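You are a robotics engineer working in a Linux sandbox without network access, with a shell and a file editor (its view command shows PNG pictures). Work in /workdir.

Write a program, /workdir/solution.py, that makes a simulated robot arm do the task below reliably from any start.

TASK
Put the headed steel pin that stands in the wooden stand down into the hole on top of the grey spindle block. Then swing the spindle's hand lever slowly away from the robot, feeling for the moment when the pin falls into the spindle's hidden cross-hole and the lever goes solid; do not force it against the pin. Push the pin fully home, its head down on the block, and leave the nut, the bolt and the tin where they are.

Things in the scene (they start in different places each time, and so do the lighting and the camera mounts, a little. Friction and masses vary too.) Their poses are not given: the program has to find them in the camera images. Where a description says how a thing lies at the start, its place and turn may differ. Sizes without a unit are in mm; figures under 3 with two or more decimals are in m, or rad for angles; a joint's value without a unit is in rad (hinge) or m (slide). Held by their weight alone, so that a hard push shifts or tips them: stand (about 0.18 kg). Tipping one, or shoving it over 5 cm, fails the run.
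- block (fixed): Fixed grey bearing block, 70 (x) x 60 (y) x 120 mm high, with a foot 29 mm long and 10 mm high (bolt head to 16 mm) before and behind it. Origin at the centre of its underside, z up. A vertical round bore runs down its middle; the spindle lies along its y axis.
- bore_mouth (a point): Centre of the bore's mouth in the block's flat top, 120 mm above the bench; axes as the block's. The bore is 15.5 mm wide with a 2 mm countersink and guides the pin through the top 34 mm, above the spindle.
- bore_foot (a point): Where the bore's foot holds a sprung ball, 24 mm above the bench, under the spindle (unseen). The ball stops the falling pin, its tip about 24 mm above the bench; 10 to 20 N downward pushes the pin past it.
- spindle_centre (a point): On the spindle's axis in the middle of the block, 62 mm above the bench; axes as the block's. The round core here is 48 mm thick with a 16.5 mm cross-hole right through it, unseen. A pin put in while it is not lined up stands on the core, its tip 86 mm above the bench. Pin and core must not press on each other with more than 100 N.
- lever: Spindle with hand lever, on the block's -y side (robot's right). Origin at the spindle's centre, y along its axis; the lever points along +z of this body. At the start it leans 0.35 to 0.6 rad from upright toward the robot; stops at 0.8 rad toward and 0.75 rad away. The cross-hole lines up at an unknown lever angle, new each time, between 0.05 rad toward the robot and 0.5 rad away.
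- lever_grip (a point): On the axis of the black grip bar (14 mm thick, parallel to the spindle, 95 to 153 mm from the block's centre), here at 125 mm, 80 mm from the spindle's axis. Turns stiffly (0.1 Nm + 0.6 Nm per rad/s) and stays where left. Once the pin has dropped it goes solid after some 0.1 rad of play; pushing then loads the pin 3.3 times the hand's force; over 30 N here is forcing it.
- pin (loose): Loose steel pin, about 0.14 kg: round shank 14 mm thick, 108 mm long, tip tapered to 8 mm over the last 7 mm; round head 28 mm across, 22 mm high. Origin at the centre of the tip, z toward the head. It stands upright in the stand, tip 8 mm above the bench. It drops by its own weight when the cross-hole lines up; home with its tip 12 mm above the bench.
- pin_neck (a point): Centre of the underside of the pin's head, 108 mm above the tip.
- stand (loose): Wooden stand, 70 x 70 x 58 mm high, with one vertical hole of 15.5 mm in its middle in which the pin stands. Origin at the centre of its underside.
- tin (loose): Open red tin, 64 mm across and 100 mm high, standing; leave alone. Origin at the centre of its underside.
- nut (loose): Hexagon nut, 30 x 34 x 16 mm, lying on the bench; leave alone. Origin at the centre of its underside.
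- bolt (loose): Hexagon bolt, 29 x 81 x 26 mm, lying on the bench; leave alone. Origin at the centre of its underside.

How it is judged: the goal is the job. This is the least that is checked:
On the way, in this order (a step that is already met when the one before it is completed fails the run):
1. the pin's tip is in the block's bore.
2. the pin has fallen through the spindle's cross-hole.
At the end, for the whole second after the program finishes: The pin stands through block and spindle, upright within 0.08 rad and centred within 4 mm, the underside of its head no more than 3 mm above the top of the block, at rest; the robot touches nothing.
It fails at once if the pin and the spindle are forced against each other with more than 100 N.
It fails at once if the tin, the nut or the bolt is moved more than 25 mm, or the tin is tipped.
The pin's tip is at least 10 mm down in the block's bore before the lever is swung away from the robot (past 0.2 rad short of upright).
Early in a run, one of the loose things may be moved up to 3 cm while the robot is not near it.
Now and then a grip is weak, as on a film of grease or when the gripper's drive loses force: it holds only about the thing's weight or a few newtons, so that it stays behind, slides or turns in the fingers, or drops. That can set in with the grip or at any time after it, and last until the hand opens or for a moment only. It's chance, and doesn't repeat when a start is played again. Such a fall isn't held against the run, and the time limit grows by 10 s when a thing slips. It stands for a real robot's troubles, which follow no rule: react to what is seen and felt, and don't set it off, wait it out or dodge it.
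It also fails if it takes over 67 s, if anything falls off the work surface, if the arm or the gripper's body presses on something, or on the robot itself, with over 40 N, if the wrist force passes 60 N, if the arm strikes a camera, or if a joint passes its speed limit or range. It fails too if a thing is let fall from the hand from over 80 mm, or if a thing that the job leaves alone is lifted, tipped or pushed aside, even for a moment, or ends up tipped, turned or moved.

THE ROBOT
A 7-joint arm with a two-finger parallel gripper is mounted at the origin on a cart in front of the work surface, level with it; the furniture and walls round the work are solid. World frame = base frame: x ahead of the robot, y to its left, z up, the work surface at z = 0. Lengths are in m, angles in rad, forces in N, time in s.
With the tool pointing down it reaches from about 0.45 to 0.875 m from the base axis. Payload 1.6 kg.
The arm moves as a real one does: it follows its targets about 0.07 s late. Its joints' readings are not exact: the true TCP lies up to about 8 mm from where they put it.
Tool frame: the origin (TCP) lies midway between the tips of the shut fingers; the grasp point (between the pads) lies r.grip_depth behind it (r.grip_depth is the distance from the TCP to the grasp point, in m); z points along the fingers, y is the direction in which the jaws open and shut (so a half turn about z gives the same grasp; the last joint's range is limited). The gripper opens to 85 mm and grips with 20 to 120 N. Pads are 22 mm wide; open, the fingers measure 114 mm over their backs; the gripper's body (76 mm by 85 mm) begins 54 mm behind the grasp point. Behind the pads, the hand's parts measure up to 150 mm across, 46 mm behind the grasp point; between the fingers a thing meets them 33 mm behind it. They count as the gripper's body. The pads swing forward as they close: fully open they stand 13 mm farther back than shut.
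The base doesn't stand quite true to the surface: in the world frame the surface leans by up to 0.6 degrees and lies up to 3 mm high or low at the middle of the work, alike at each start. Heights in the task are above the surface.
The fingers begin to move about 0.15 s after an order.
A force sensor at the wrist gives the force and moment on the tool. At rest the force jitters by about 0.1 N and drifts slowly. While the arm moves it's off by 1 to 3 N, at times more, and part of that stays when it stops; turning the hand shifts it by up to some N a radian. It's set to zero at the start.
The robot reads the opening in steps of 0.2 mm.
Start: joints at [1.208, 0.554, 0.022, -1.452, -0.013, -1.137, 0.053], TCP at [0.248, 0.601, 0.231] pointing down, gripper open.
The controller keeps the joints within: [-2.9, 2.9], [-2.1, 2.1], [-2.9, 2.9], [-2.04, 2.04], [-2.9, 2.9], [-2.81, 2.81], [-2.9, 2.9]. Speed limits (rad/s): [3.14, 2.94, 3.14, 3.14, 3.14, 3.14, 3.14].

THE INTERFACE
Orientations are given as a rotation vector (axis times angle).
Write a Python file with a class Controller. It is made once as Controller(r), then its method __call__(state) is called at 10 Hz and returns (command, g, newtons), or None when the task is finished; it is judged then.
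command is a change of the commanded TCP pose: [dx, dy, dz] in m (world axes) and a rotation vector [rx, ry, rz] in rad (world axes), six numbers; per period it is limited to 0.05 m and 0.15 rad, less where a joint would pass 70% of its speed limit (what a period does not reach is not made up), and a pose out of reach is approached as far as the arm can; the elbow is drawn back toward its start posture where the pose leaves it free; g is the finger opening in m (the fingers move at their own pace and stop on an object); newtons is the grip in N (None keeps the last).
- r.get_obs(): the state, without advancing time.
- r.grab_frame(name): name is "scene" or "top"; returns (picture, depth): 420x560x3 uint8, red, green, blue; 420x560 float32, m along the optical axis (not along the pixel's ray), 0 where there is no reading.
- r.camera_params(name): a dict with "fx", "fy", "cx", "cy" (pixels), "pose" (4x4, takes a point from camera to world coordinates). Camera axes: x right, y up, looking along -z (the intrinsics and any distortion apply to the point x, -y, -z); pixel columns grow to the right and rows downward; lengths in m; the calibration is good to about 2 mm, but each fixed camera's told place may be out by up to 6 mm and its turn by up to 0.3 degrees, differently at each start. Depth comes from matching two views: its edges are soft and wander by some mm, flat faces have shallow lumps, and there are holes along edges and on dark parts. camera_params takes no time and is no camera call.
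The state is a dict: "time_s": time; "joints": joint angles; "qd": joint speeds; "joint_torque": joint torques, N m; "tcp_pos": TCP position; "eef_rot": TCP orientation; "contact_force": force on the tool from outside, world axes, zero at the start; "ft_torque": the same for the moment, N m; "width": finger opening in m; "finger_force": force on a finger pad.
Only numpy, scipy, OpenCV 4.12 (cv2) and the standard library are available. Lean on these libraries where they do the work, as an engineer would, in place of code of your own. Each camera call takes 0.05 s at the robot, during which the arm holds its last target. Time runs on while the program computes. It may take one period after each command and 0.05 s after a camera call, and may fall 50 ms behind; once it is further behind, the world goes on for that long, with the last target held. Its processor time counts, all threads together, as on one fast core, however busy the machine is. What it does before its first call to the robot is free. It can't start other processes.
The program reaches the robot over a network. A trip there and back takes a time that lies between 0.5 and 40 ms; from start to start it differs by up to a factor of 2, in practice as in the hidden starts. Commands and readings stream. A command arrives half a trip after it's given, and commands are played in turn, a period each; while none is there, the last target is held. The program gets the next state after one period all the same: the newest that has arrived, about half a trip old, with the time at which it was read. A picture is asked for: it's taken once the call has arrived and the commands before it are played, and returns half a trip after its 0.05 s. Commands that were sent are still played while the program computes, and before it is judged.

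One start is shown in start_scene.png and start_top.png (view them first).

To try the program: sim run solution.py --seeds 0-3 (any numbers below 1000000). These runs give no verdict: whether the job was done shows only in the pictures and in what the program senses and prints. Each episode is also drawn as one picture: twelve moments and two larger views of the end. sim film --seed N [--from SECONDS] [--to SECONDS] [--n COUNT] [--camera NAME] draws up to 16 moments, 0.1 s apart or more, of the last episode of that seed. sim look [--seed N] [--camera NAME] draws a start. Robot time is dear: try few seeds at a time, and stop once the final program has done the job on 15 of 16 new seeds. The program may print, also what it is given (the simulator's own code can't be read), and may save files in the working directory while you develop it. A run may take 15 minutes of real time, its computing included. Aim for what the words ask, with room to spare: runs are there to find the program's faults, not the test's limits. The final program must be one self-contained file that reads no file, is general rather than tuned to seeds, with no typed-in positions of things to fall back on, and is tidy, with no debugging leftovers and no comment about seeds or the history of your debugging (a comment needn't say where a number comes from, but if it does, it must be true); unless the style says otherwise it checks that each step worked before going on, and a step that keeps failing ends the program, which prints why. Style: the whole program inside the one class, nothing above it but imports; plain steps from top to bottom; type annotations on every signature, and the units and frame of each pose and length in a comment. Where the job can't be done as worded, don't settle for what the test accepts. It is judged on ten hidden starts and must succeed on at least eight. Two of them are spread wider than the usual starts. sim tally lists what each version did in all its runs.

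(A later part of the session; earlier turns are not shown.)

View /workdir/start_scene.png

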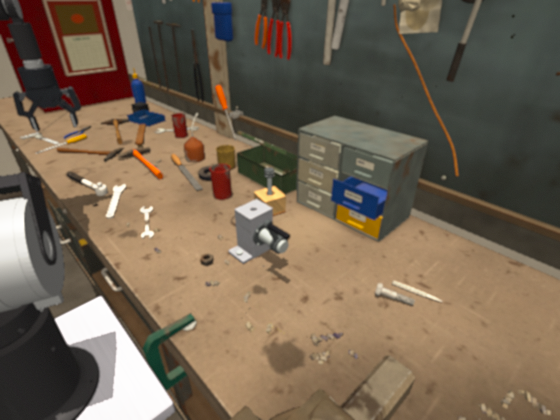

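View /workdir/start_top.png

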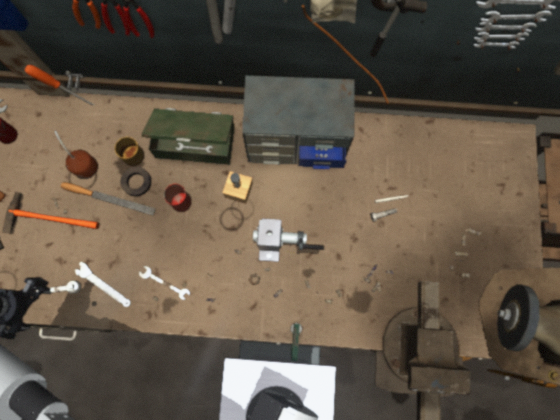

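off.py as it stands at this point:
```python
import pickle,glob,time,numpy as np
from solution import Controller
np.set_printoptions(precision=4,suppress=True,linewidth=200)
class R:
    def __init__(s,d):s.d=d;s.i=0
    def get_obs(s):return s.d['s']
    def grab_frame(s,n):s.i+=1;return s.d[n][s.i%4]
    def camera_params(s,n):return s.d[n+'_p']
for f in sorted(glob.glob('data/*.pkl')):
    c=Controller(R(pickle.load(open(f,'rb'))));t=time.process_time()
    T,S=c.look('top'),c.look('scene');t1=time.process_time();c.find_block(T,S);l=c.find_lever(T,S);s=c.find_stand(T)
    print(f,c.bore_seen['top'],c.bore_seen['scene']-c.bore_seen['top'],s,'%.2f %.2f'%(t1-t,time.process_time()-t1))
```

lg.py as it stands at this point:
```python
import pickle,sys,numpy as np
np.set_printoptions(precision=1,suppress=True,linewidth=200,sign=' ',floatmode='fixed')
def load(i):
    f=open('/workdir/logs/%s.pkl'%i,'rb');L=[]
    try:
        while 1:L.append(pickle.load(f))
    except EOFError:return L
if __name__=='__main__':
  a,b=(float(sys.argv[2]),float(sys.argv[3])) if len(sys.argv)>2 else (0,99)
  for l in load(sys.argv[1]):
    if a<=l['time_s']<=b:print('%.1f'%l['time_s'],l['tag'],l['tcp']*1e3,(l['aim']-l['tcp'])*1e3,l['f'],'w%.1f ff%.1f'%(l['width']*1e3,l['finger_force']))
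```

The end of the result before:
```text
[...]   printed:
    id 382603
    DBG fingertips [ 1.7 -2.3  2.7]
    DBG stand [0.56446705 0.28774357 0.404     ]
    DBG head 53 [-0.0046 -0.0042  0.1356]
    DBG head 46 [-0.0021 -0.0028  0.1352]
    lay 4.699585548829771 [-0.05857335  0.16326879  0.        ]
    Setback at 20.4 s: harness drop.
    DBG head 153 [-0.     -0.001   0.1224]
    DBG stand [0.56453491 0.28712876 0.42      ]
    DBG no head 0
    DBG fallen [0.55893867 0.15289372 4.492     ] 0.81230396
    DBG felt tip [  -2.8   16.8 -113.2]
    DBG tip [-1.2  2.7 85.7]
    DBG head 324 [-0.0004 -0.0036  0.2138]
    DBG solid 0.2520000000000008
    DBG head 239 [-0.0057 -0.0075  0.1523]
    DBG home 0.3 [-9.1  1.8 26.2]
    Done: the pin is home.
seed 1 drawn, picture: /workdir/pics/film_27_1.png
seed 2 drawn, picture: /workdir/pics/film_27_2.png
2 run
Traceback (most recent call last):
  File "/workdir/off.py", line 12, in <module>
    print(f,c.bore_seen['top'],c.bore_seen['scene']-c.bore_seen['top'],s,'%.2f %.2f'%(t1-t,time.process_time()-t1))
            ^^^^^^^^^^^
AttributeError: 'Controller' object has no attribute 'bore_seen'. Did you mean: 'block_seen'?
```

View /workdir/pics/film_27_2.png

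```bash
cd /workdir; sed -i 's/bore_seen/block_seen/g' off.py; python3 off.py; cat > ph.py <<'E'
import sys,itertools;from lg import *
for i in sys.argv[1:]:
    L=load(i);print(i)
    for k,g in itertools.groupby(L,lambda l:'/'.join([t for t in l['tag'].split('/') if t not in('wait','tare')])):
        g=list(g);print('%5.1f %-75s'%(g[0]['time_s'],k),g[-1]['tcp']*1e3,'F%.1f'%max(np.linalg.norm(l['f']) for l in g),'rerr%.2f'%g[-1]['rerr'],g[-1]['joints'])
E
python3 ph.py 382603; python3 ph.py 754391 | grep -E "bench|tip_by"
```

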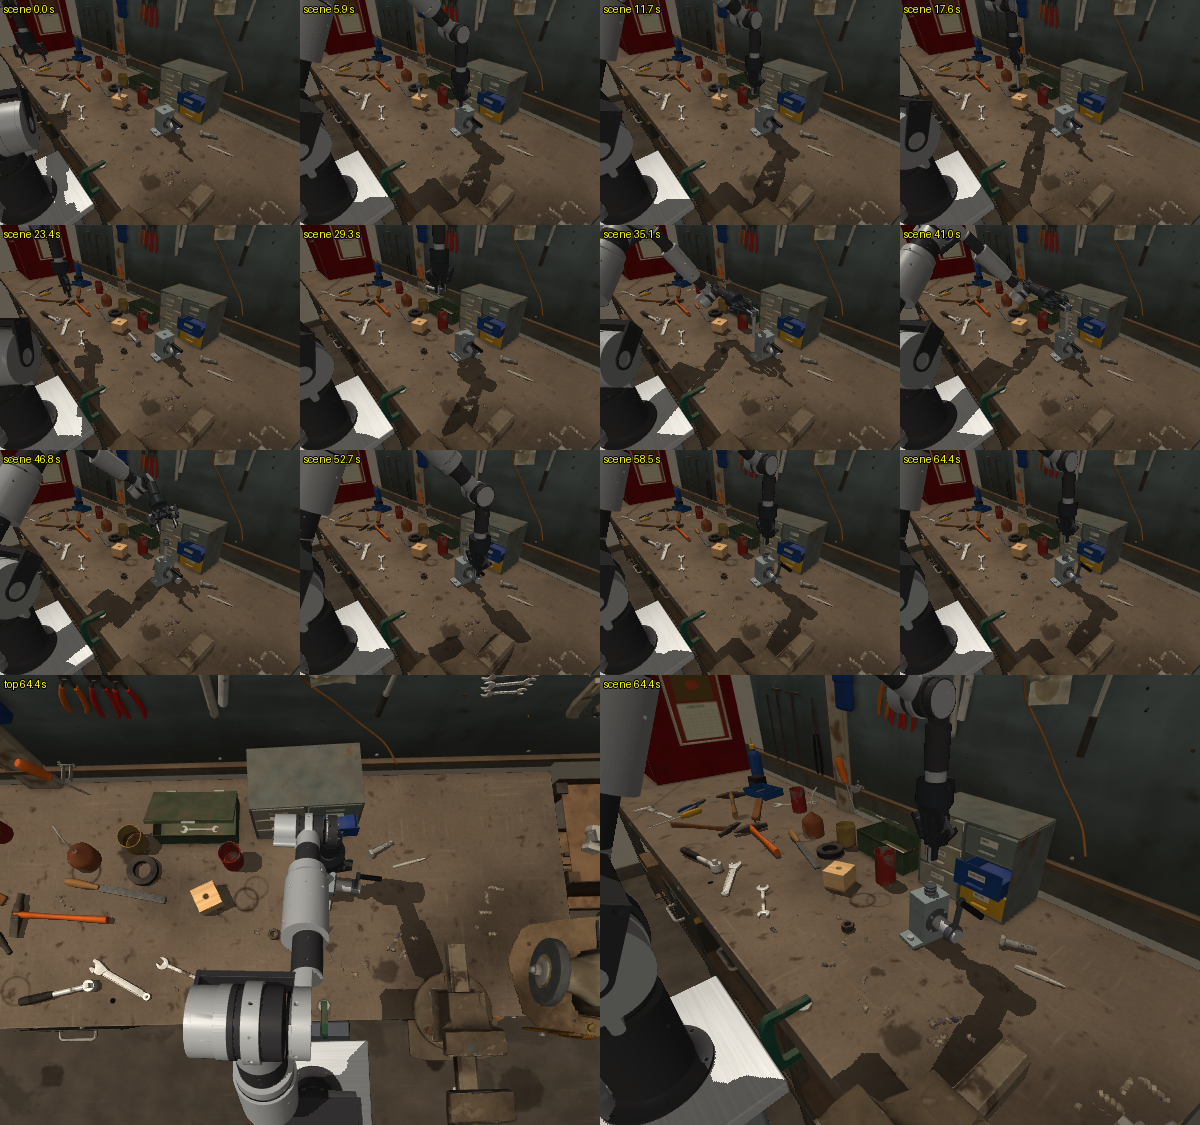

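```text
data/000.pkl [ 0.6244  0.0097 -0.142 ] [ 0.0083 -0.006  -0.008 ] [ 0.5974  0.3219 -0.232 ] 0.86 0.12
data/001.pkl [ 0.6425  0.0282 -0.166 ] [-0.0066 -0.0043  0.008 ] [0.5666 0.1982 0.128 ] 0.17 0.15
data/002.pkl [ 0.5906 -0.0469 -0.142 ] [-0.0034  0.005  -0.024 ] [0.5646 0.288  0.404 ] 0.16 0.15
data/003.pkl [ 0.5902  0.0228 -0.09  ] [0.0007 0.0087 0.008 ] [ 0.4567  0.297  -0.054 ] 0.53 0.15
data/004.pkl [0.5021 0.0403 0.33  ] [ 0.0037  0.0043 -0.008 ] [ 0.6007  0.2681 -0.128 ] 0.19 0.15
data/005.pkl [0.556  0.0978 0.142 ] [ 0.001   0.0014 -0.022 ] [0.4327 0.3313 0.382 ] 0.29 0.14
data/006.pkl [0.5481 0.0711 0.03  ] [-0.0013  0.0023 -0.03  ] [ 0.5029  0.2878 -0.504 ] 0.49 0.15
data/007.pkl [0.5536 0.1593 0.226 ] [-0.0003  0.0033 -0.022 ] [0.4751 0.4034 0.202 ] 0.13 0.10
data/008.pkl [0.504 0.087 0.218] [-0.0104  0.0037  0.008 ] [ 0.5142  0.3509 -0.014 ] 0.09 0.20
data/009.pkl [ 0.5837 -0.0786  0.008 ] [ 0.0017 -0.001  -0.006 ] [ 0.6086  0.2218 -0.586 ] 0.14 0.17
data/010.pkl [ 0.5051 -0.1219 -0.142 ] [-0.003  -0.0013  0.03  ] [0.5634 0.2348 0.098 ] 0.24 0.14
data/011.pkl [0.5348 0.1004 0.284 ] [ 0.0013 -0.0007  0.008 ] [0.5141 0.228  0.06  ] 0.96 0.19
382603
  0.0 locate_block_by_touch/move                                                  [ -6.0   5.4 181.9] F1.7 rerr0.01 [ 0.2  0.6 -0.3 -1.6  0.2 -1.0 -0.1]
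  2.9 locate_block_by_touch/feel_block/move                                       [-12.2  10.5 147.5] F0.9 rerr0.00 [ 0.2  0.6 -0.3 -1.7  0.2 -0.9 -0.0]
  3.4 locate_block_by_touch/feel_block/feel_face                                  [-16.6  15.8 134.9] F0.6 rerr0.00 [ 0.2  0.6 -0.3 -1.7  0.2 -0.9 -0.0]
  3.6 locate_block_by_touch/feel_block/feel_face/creep                            [-15.7  14.5 118.3] F0.8 rerr0.00 [ 0.1  0.6 -0.1 -1.7  0.1 -0.8  0.0]
  5.4 locate_block_by_touch/feel_block/feel_face                                  [-15.7  14.5 117.3] F17.0 rerr0.00 [ 0.1  0.6 -0.1 -1.7  0.1 -0.8  0.0]
  5.5 locate_block_by_touch/feel_block/rise_to/move                               [-17.0  14.3 120.9] F0.9 rerr0.00 [ 0.1  0.6 -0.1 -1.7  0.1 -0.8  0.0]
  5.7 locate_block_by_touch/feel_block/move                                       [-52.2   4.2 130.1] F0.8 rerr0.00 [ 0.1  0.5 -0.1 -1.8  0.1 -0.8  0.0]
  6.2 locate_block_by_touch/feel_block/creep                                      [-63.8   0.6 113.8] F0.9 rerr0.00 [ 0.1  0.5 -0.1 -1.9  0.1 -0.7  0.0]
  6.8 locate_block_by_touch/feel_block/feel_face                                  [-64.2   0.5 107.6] F0.7 rerr0.00 [ 0.1  0.5 -0.1 -1.9  0.1 -0.7  0.0]
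  7.0 locate_block_by_touch/feel_block/feel_face/creep                            [-48.7   0.5 108.2] F0.7 rerr0.00 [ 0.1  0.6 -0.1 -1.8  0.1 -0.8  0.0]
  8.0 locate_block_by_touch/feel_block/feel_face                                  [-47.7   0.5 108.1] F4.6 rerr0.00 [ 0.1  0.6 -0.1 -1.8  0.1 -0.8  0.0]
  8.1 locate_block_by_touch/feel_block/rise_to/move                               [-51.7   0.2 116.4] F1.4 rerr0.00 [ 0.1  0.5 -0.1 -1.8  0.1 -0.8  0.0]
  8.4 locate_block_by_touch/feel_block/move                                       [-10.1  49.9 129.7] F1.5 rerr0.00 [ 0.1  0.6 -0.1 -1.7  0.1 -0.9  0.1]
  9.0 locate_block_by_touch/feel_block/creep                                      [ -1.6  60.5 114.1] F1.0 rerr0.00 [ 0.1  0.6 -0.1 -1.7  0.1 -0.8  0.2]
  9.6 locate_block_by_touch/feel_block/feel_face                                  [ -1.9  60.2 107.6] F0.5 rerr0.00 [ 0.1  0.6 -0.1 -1.7  0.1 -0.8  0.2]
  9.8 locate_block_by_touch/feel_block/feel_face/creep                            [ -1.6  45.1 108.2] F0.6 rerr0.00 [ 0.1  0.6 -0.1 -1.7  0.1 -0.8  0.1]
 10.8 locate_block_by_touch/feel_block/feel_face                                  [ -1.5  44.1 108.1] F5.0 rerr0.00 [ 0.1  0.6 -0.1 -1.7  0.1 -0.8  0.1]
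 10.9 locate_block_by_touch/rise_to/move                                          [   0.6   44.3  156.8] F1.3 rerr0.00 [ 0.1  0.6 -0.1 -1.7  0.1 -0.9  0.2]
 11.4 set_pin/fetch_pin/move                                                      [-300.3  416.6  216.9] F1.6 rerr0.00 [ 0.9  0.4  0.0 -1.8 -0.0 -1.0  1.1]
 13.1 set_pin/fetch_pin/take_from_stand/move                                      [-77.3 327.3 109.4] F1.2 rerr0.00 [ 0.5  0.7  0.0 -1.6  0.0 -0.9  0.7]
 16.1 set_pin/fetch_pin/take_from_stand/close_on_pin/fingers                      [-76.7 326.9 106.9] F7.3 rerr0.00 [ 0.5  0.7  0.0 -1.6  0.0 -0.9  0.7]
 16.7 set_pin/fetch_pin/take_from_stand/try_grip/move                             [-77.6 326.5 121.5] F7.4 rerr0.00 [ 0.5  0.6  0.0 -1.6  0.0 -0.9  0.7]
 17.1 set_pin/fetch_pin/take_from_stand/rise_to/move                              [-77.4 328.3 233.2] F2.7 rerr0.00 [ 0.5  0.5  0.0 -1.5  0.0 -1.1  0.7]
 17.8 set_pin/insert_pin/move                                                     [-58.9 200.7 115.7] F2.3 rerr0.00 [ 0.1  0.5  0.1 -1.8  0.4 -0.7  0.0]
 19.4 set_pin/insert_pin                                                          [-58.0 199.9  99.9] F3.4 rerr0.00 [ 0.1  0.6  0.1 -1.8  0.4 -0.7  0.0]
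 19.7 set_pin/insert_pin/rise_to/move                                             [-56.5 199.5 189.1] F2.1 rerr0.01 [ 0.1  0.4  0.1 -1.8  0.4 -0.9  0.1]
 20.4 set_pin/rise_to/move                                                        [-57.4 199.6 245.7] F1.4 rerr0.00 [ 0.1  0.4  0.1 -1.7  0.3 -1.0  0.2]
 20.9 set_pin/move                                                                [-57.4 197.7 262.3] F1.0 rerr0.11 [ 0.3  0.4  0.0 -1.6  0.1 -1.1  0.4]
 21.3 set_pin/fetch_pin/move                                                      [-294.6  413.5  221.0] F2.5 rerr0.00 [ 0.9  0.4  0.1 -1.8 -0.0 -1.0  1.1]
 22.8 set_pin/fetch_pin/take_from_bench/move                                      [-65.6 139.0   8.5] F1.1 rerr0.00 [ 0.2  0.7  0.1 -1.9 -0.0 -0.6 -1.1]
 26.8 set_pin/fetch_pin/take_from_bench/close_on_pin/fingers                      [-65.2 139.0   5.1] F0.9 rerr0.00 [ 0.2  0.7  0.0 -1.9 -0.0 -0.5 -1.1]
 27.3 set_pin/fetch_pin/take_from_bench/try_grip/move                             [-66.6 138.7   9.6] F2.4 rerr0.00 [ 0.2  0.7  0.0 -1.9 -0.0 -0.6 -1.1]
 27.6 set_pin/fetch_pin/take_from_bench/rise_to/move                              [-64.6 139.3 156.3] F2.8 rerr0.01 [ 0.2  0.5  0.0 -1.8  0.0 -0.9 -1.1]
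 28.4 set_pin/fetch_pin/take_from_bench/move                                      [ -0.5   3.5 288.8] F3.0 rerr0.04 [ 0.6  0.9 -0.4 -1.6 -1.0 -1.6 -0.7]
 31.1 set_pin/fetch_pin/locate_tip_by_touch/feel_block/move                       [-11.2   3.9 263.1] F2.2 rerr0.00 [ 0.7  1.0 -0.4 -1.6 -0.9 -1.6 -0.6]
 31.6 set_pin/fetch_pin/locate_tip_by_touch/feel_block/feel_face                  [-15.2   5.0 252.9] F2.5 rerr0.00 [ 0.7  1.0 -0.4 -1.6 -0.9 -1.5 -0.6]
 31.8 set_pin/fetch_pin/locate_tip_by_touch/feel_block/feel_face/creep            [-14.9   4.5 233.2] F2.8 rerr0.00 [ 0.7  1.0 -0.4 -1.6 -0.9 -1.5 -0.6]
 33.9 set_pin/fetch_pin/locate_tip_by_touch/feel_block/feel_face                  [-15.0   4.3 233.2] F6.5 rerr0.00 [ 0.7  1.0 -0.4 -1.6 -0.9 -1.5 -0.6]
 34.0 set_pin/fetch_pin/locate_tip_by_touch/feel_block/rise_to/move               [-14.7   4.8 238.7] F2.2 rerr0.00 [ 0.7  1.0 -0.4 -1.6 -0.9 -1.5 -0.7]
 34.3 set_pin/fetch_pin/locate_tip_by_touch/feel_block/move                       [-48.2  -5.8 246.2] F1.3 rerr0.00 [ 0.8  1.0 -0.5 -1.7 -0.9 -1.5 -0.6]
 34.8 set_pin/fetch_pin/locate_tip_by_touch/feel_block/creep                      [-59.1  -9.3 229.9] F0.9 rerr0.00 [ 0.8  1.0 -0.5 -1.7 -0.8 -1.4 -0.6]
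 35.4 set_pin/fetch_pin/locate_tip_by_touch/feel_block/feel_face                  [-59.1  -9.5 223.5] F0.6 rerr0.00 [ 0.8  1.0 -0.5 -1.7 -0.8 -1.4 -0.6]
 35.6 set_pin/fetch_pin/locate_tip_by_touch/feel_block/feel_face/creep            [-40.3  -9.4 224.0] F1.5 rerr0.00 [ 0.7  1.0 -0.5 -1.7 -0.8 -1.4 -0.6]
 36.8 set_pin/fetch_pin/locate_tip_by_touch/feel_block/feel_face                  [-39.2  -9.7 224.0] F4.1 rerr0.00 [ 0.7  1.0 -0.5 -1.7 -0.8 -1.4 -0.6]
 36.9 set_pin/fetch_pin/locate_tip_by_touch/feel_block/rise_to/move               [-41.8  -9.9 232.4] F2.5 rerr0.00 [ 0.7  1.0 -0.5 -1.7 -0.8 -1.4 -0.6]
 37.2 set_pin/fetch_pin/locate_tip_by_touch/feel_block/move                       [ -4.8  36.8 247.3] F0.7 rerr0.00 [ 0.7  1.1 -0.5 -1.5 -0.8 -1.5 -0.7]
 37.8 set_pin/fetch_pin/locate_tip_by_touch/feel_block/creep                      [   2.7   45.4  230.0] F1.2 rerr0.00 [ 0.7  1.1 -0.5 -1.5 -0.8 -1.5 -0.7]
 38.4 set_pin/fetch_pin/locate_tip_by_touch/feel_block/feel_face                  [   2.8   45.5  223.4] F0.7 rerr0.00 [ 0.7  1.1 -0.5 -1.5 -0.8 -1.5 -0.7]
 38.6 set_pin/fetch_pin/locate_tip_by_touch/feel_block/feel_face/creep            [   3.1   21.8  223.9] F2.2 rerr0.00 [ 0.7  1.1 -0.5 -1.5 -0.8 -1.5 -0.7]
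 40.1 set_pin/fetch_pin/locate_tip_by_touch/feel_block/feel_face                  [   3.2   20.2  223.9] F3.5 rerr0.00 [ 0.7  1.1 -0.5 -1.5 -0.8 -1.5 -0.7]
 40.2 set_pin/fetch_pin/locate_tip_by_touch/rise_to/move                          [   2.7   22.4  232.1] F3.1 rerr0.00 [ 0.7  1.1 -0.5 -1.5 -0.8 -1.5 -0.7]
 40.5 set_pin/insert_pin/insert_pin/enter_bore/move                               [  2.5  -0.8 245.5] F1.7 rerr0.00 [ 0.7  1.1 -0.5 -1.6 -0.9 -1.5 -0.7]
 40.9 set_pin/insert_pin/insert_pin/enter_bore                                    [  2.5 -17.6 246.6] F0.6 rerr0.00 [ 0.7  1.1 -0.5 -1.6 -0.9 -1.4 -0.7]
 41.1 set_pin/insert_pin/insert_pin/enter_bore/creep                              [  2.4 -15.6 223.7] F3.3 rerr0.00 [ 0.7  1.1 -0.5 -1.6 -0.9 -1.4 -0.7]
 42.7 set_pin/insert_pin/insert_pin/creep                                         [  1.6 -14.0 198.9] F6.2 rerr0.00 [ 0.7  1.1 -0.5 -1.6 -0.8 -1.4 -0.6]
 44.5 set_pin/insert_pin/insert_pin/release/fingers                               [  1.8 -13.9 197.0] F10.5 rerr0.00 [ 0.7  1.1 -0.5 -1.6 -0.8 -1.4 -0.6]
 45.1 set_pin/rise_to/move                                                        [  1.7 -14.1 250.5] F1.9 rerr0.00 [ 0.7  1.1 -0.5 -1.6 -0.9 -1.4 -0.7]
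 45.7 set_pin/move                                                                [  1.6 -14.3 261.7] F2.4 rerr0.02 [ 0.2  0.5 -0.3 -1.5  0.2 -1.2 -0.1]
 48.4 swing_lever/move                                                            [ -65.9 -129.5  112.3] F3.2 rerr0.00 [-0.1  0.6 -0.2 -1.9  0.2 -0.8 -0.3]
 50.8 swing_lever                                                                 [  -0.2 -129.5  128.4] F13.7 rerr0.00 [-0.2  0.6 -0.1 -1.7  0.1 -0.9 -0.1]
 56.5 swing_lever/move                                                            [  -2.4 -129.5  128.0] F6.5 rerr0.00 [-0.2  0.6 -0.1 -1.7  0.1 -0.8 -0.1]
 56.7 swing_lever/rise_to/move                                                    [  -9.1 -129.6  248.0] F1.3 rerr0.01 [-0.2  0.4 -0.1 -1.6  0.0 -1.1 -0.1]
 57.5 push_pin_home/move                                                          [ -0.0   0.4 168.1] F2.0 rerr0.00 [-0.0  0.5 -0.0 -1.7  0.0 -0.9  0.1]
 59.1 push_pin_home                                                               [ -0.0   0.3 162.5] F0.7 rerr0.00 [-0.0  0.5 -0.0 -1.7  0.0 -0.9  0.1]
 59.3 push_pin_home/creep                                                         [   0.0    0.5  142.3] F23.9 rerr0.00 [-0.0  0.6 -0.0 -1.7  0.0 -0.9  0.1]
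 62.5 push_pin_home/rise_to/move                                                  [   0.4    1.6  191.3] F27.8 rerr0.00 [-0.0  0.5 -0.0 -1.7  0.0 -1.0  0.1]
 63.1                                                                             [   0.6    1.5  201.1] F0.9 rerr0.00 [-0.0  0.5 -0.0 -1.7  0.0 -1.0  0.1]
 22.9 set_pin/fetch_pin/take_from_bench/move                                      [-73.7 148.1   8.5] F1.6 rerr0.00 [ 0.4  0.8 -0.1 -1.7  0.1 -0.6  0.9]
 26.0 set_pin/fetch_pin/take_from_bench/close_on_pin/fingers                      [-73.3 148.3   4.7] F0.7 rerr0.00 [ 0.4  0.8 -0.1 -1.7  0.1 -0.6  0.9]
 26.5 set_pin/fetch_pin/take_from_bench/try_grip/move                             [-74.1 147.9  10.3] F2.5 rerr0.00 [ 0.4  0.8 -0.1 -1.7  0.1 -0.6  0.9]
 26.8 set_pin/fetch_pin/take_from_bench/rise_to/move                              [-72.7 148.5 156.4] F2.8 rerr0.01 [ 0.4  0.6 -0.1 -1.7  0.1 -0.9  0.9]
 27.6 set_pin/fetch_pin/take_from_bench/move                                      [ -2.1   3.4 289.0] F2.6 rerr0.04 [ 0.6  0.9 -0.2 -1.5 -1.0 -1.6 -0.7]
 32.4 set_pin/fetch_pin/locate_tip_by_touch/feel_block/move                       [ -8.6   3.4 269.1] F2.5 rerr0.00 [ 0.6  1.0 -0.3 -1.5 -1.0 -1.6 -0.7]
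 32.8 set_pin/fetch_pin/locate_tip_by_touch/feel_block/feel_face                  [-14.5   4.8 252.9] F2.9 rerr0.00 [ 0.7  1.0 -0.3 -1.5 -1.0 -1.6 -0.7]
 33.0 set_pin/fetch_pin/locate_tip_by_touch/feel_block/feel_face/creep            [-14.2   4.1 237.7] F0.9 rerr0.00 [ 0.7  1.1 -0.4 -1.5 -0.9 -1.5 -0.7]
 34.7 set_pin/fetch_pin/locate_tip_by_touch/feel_block/feel_face                  [-14.2   4.0 237.4] F3.4 rerr0.00 [ 0.7  1.1 -0.4 -1.5 -0.9 -1.5 -0.7]
 34.8 set_pin/fetch_pin/locate_tip_by_touch/feel_block/rise_to/move               [-14.2   4.1 241.0] F0.9 rerr0.00 [ 0.7  1.1 -0.4 -1.5 -0.9 -1.5 -0.7]
 35.0 set_pin/fetch_pin/locate_tip_by_touch/feel_block/move                       [-47.3  -6.2 250.2] F1.3 rerr0.00 [ 0.8  1.0 -0.4 -1.6 -0.9 -1.5 -0.7]
 35.5 set_pin/fetch_pin/locate_tip_by_touch/feel_block/creep                      [-58.2 -10.1 233.9] F0.7 rerr0.00 [ 0.8  1.0 -0.4 -1.6 -0.9 -1.5 -0.6]
 36.1 set_pin/fetch_pin/locate_tip_by_touch/feel_block/feel_face                  [-58.2 -10.4 227.7] F1.0 rerr0.00 [ 0.8  1.0 -0.4 -1.6 -0.9 -1.5 -0.6]
 36.3 set_pin/fetch_pin/locate_tip_by_touch/feel_block/feel_face/creep            [-43.3 -10.0 228.2] F2.3 rerr0.00 [ 0.8  1.1 -0.5 -1.6 -0.9 -1.5 -0.7]
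 37.3 set_pin/fetch_pin/locate_tip_by_touch/feel_block/feel_face                  [-42.1 -10.3 228.0] F5.6 rerr0.00 [ 0.8  1.1 -0.5 -1.6 -0.9 -1.5 -0.7]
 37.4 set_pin/fetch_pin/locate_tip_by_touch/feel_block/rise_to/move               [-44.6 -10.5 236.1] F3.6 rerr0.00 [ 0.8  1.0 -0.5 -1.6 -0.9 -1.5 -0.7]
 37.7 set_pin/fetch_pin/locate_tip_by_touch/feel_block/move                       [ -7.9  36.3 251.6] F1.2 rerr0.00 [ 0.8  1.1 -0.5 -1.4 -0.9 -1.6 -0.8]
 38.3 set_pin/fetch_pin/locate_tip_by_touch/feel_block/creep                      [ -0.2  45.2 233.9] F0.8 rerr0.00 [ 0.8  1.1 -0.4 -1.4 -0.8 -1.6 -0.8]
 38.9 set_pin/fetch_pin/locate_tip_by_touch/feel_block/feel_face                  [ -0.1  45.1 227.2] F0.3 rerr0.00 [ 0.8  1.1 -0.4 -1.4 -0.8 -1.6 -0.8]
 39.1 set_pin/fetch_pin/locate_tip_by_touch/feel_block/feel_face/creep            [ -0.0  21.5 228.0] F2.2 rerr0.00 [ 0.8  1.1 -0.5 -1.4 -0.8 -1.5 -0.8]
 40.6 set_pin/fetch_pin/locate_tip_by_touch/feel_block/feel_face                  [   0.2   19.9  228.0] F3.3 rerr0.00 [ 0.8  1.1 -0.5 -1.4 -0.8 -1.5 -0.7]
 40.7 set_pin/fetch_pin/locate_tip_by_touch/rise_to/move                          [   0.1   21.7  236.4] F3.4 rerr0.00 [ 0.8  1.1 -0.5 -1.4 -0.8 -1.5 -0.8]
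```

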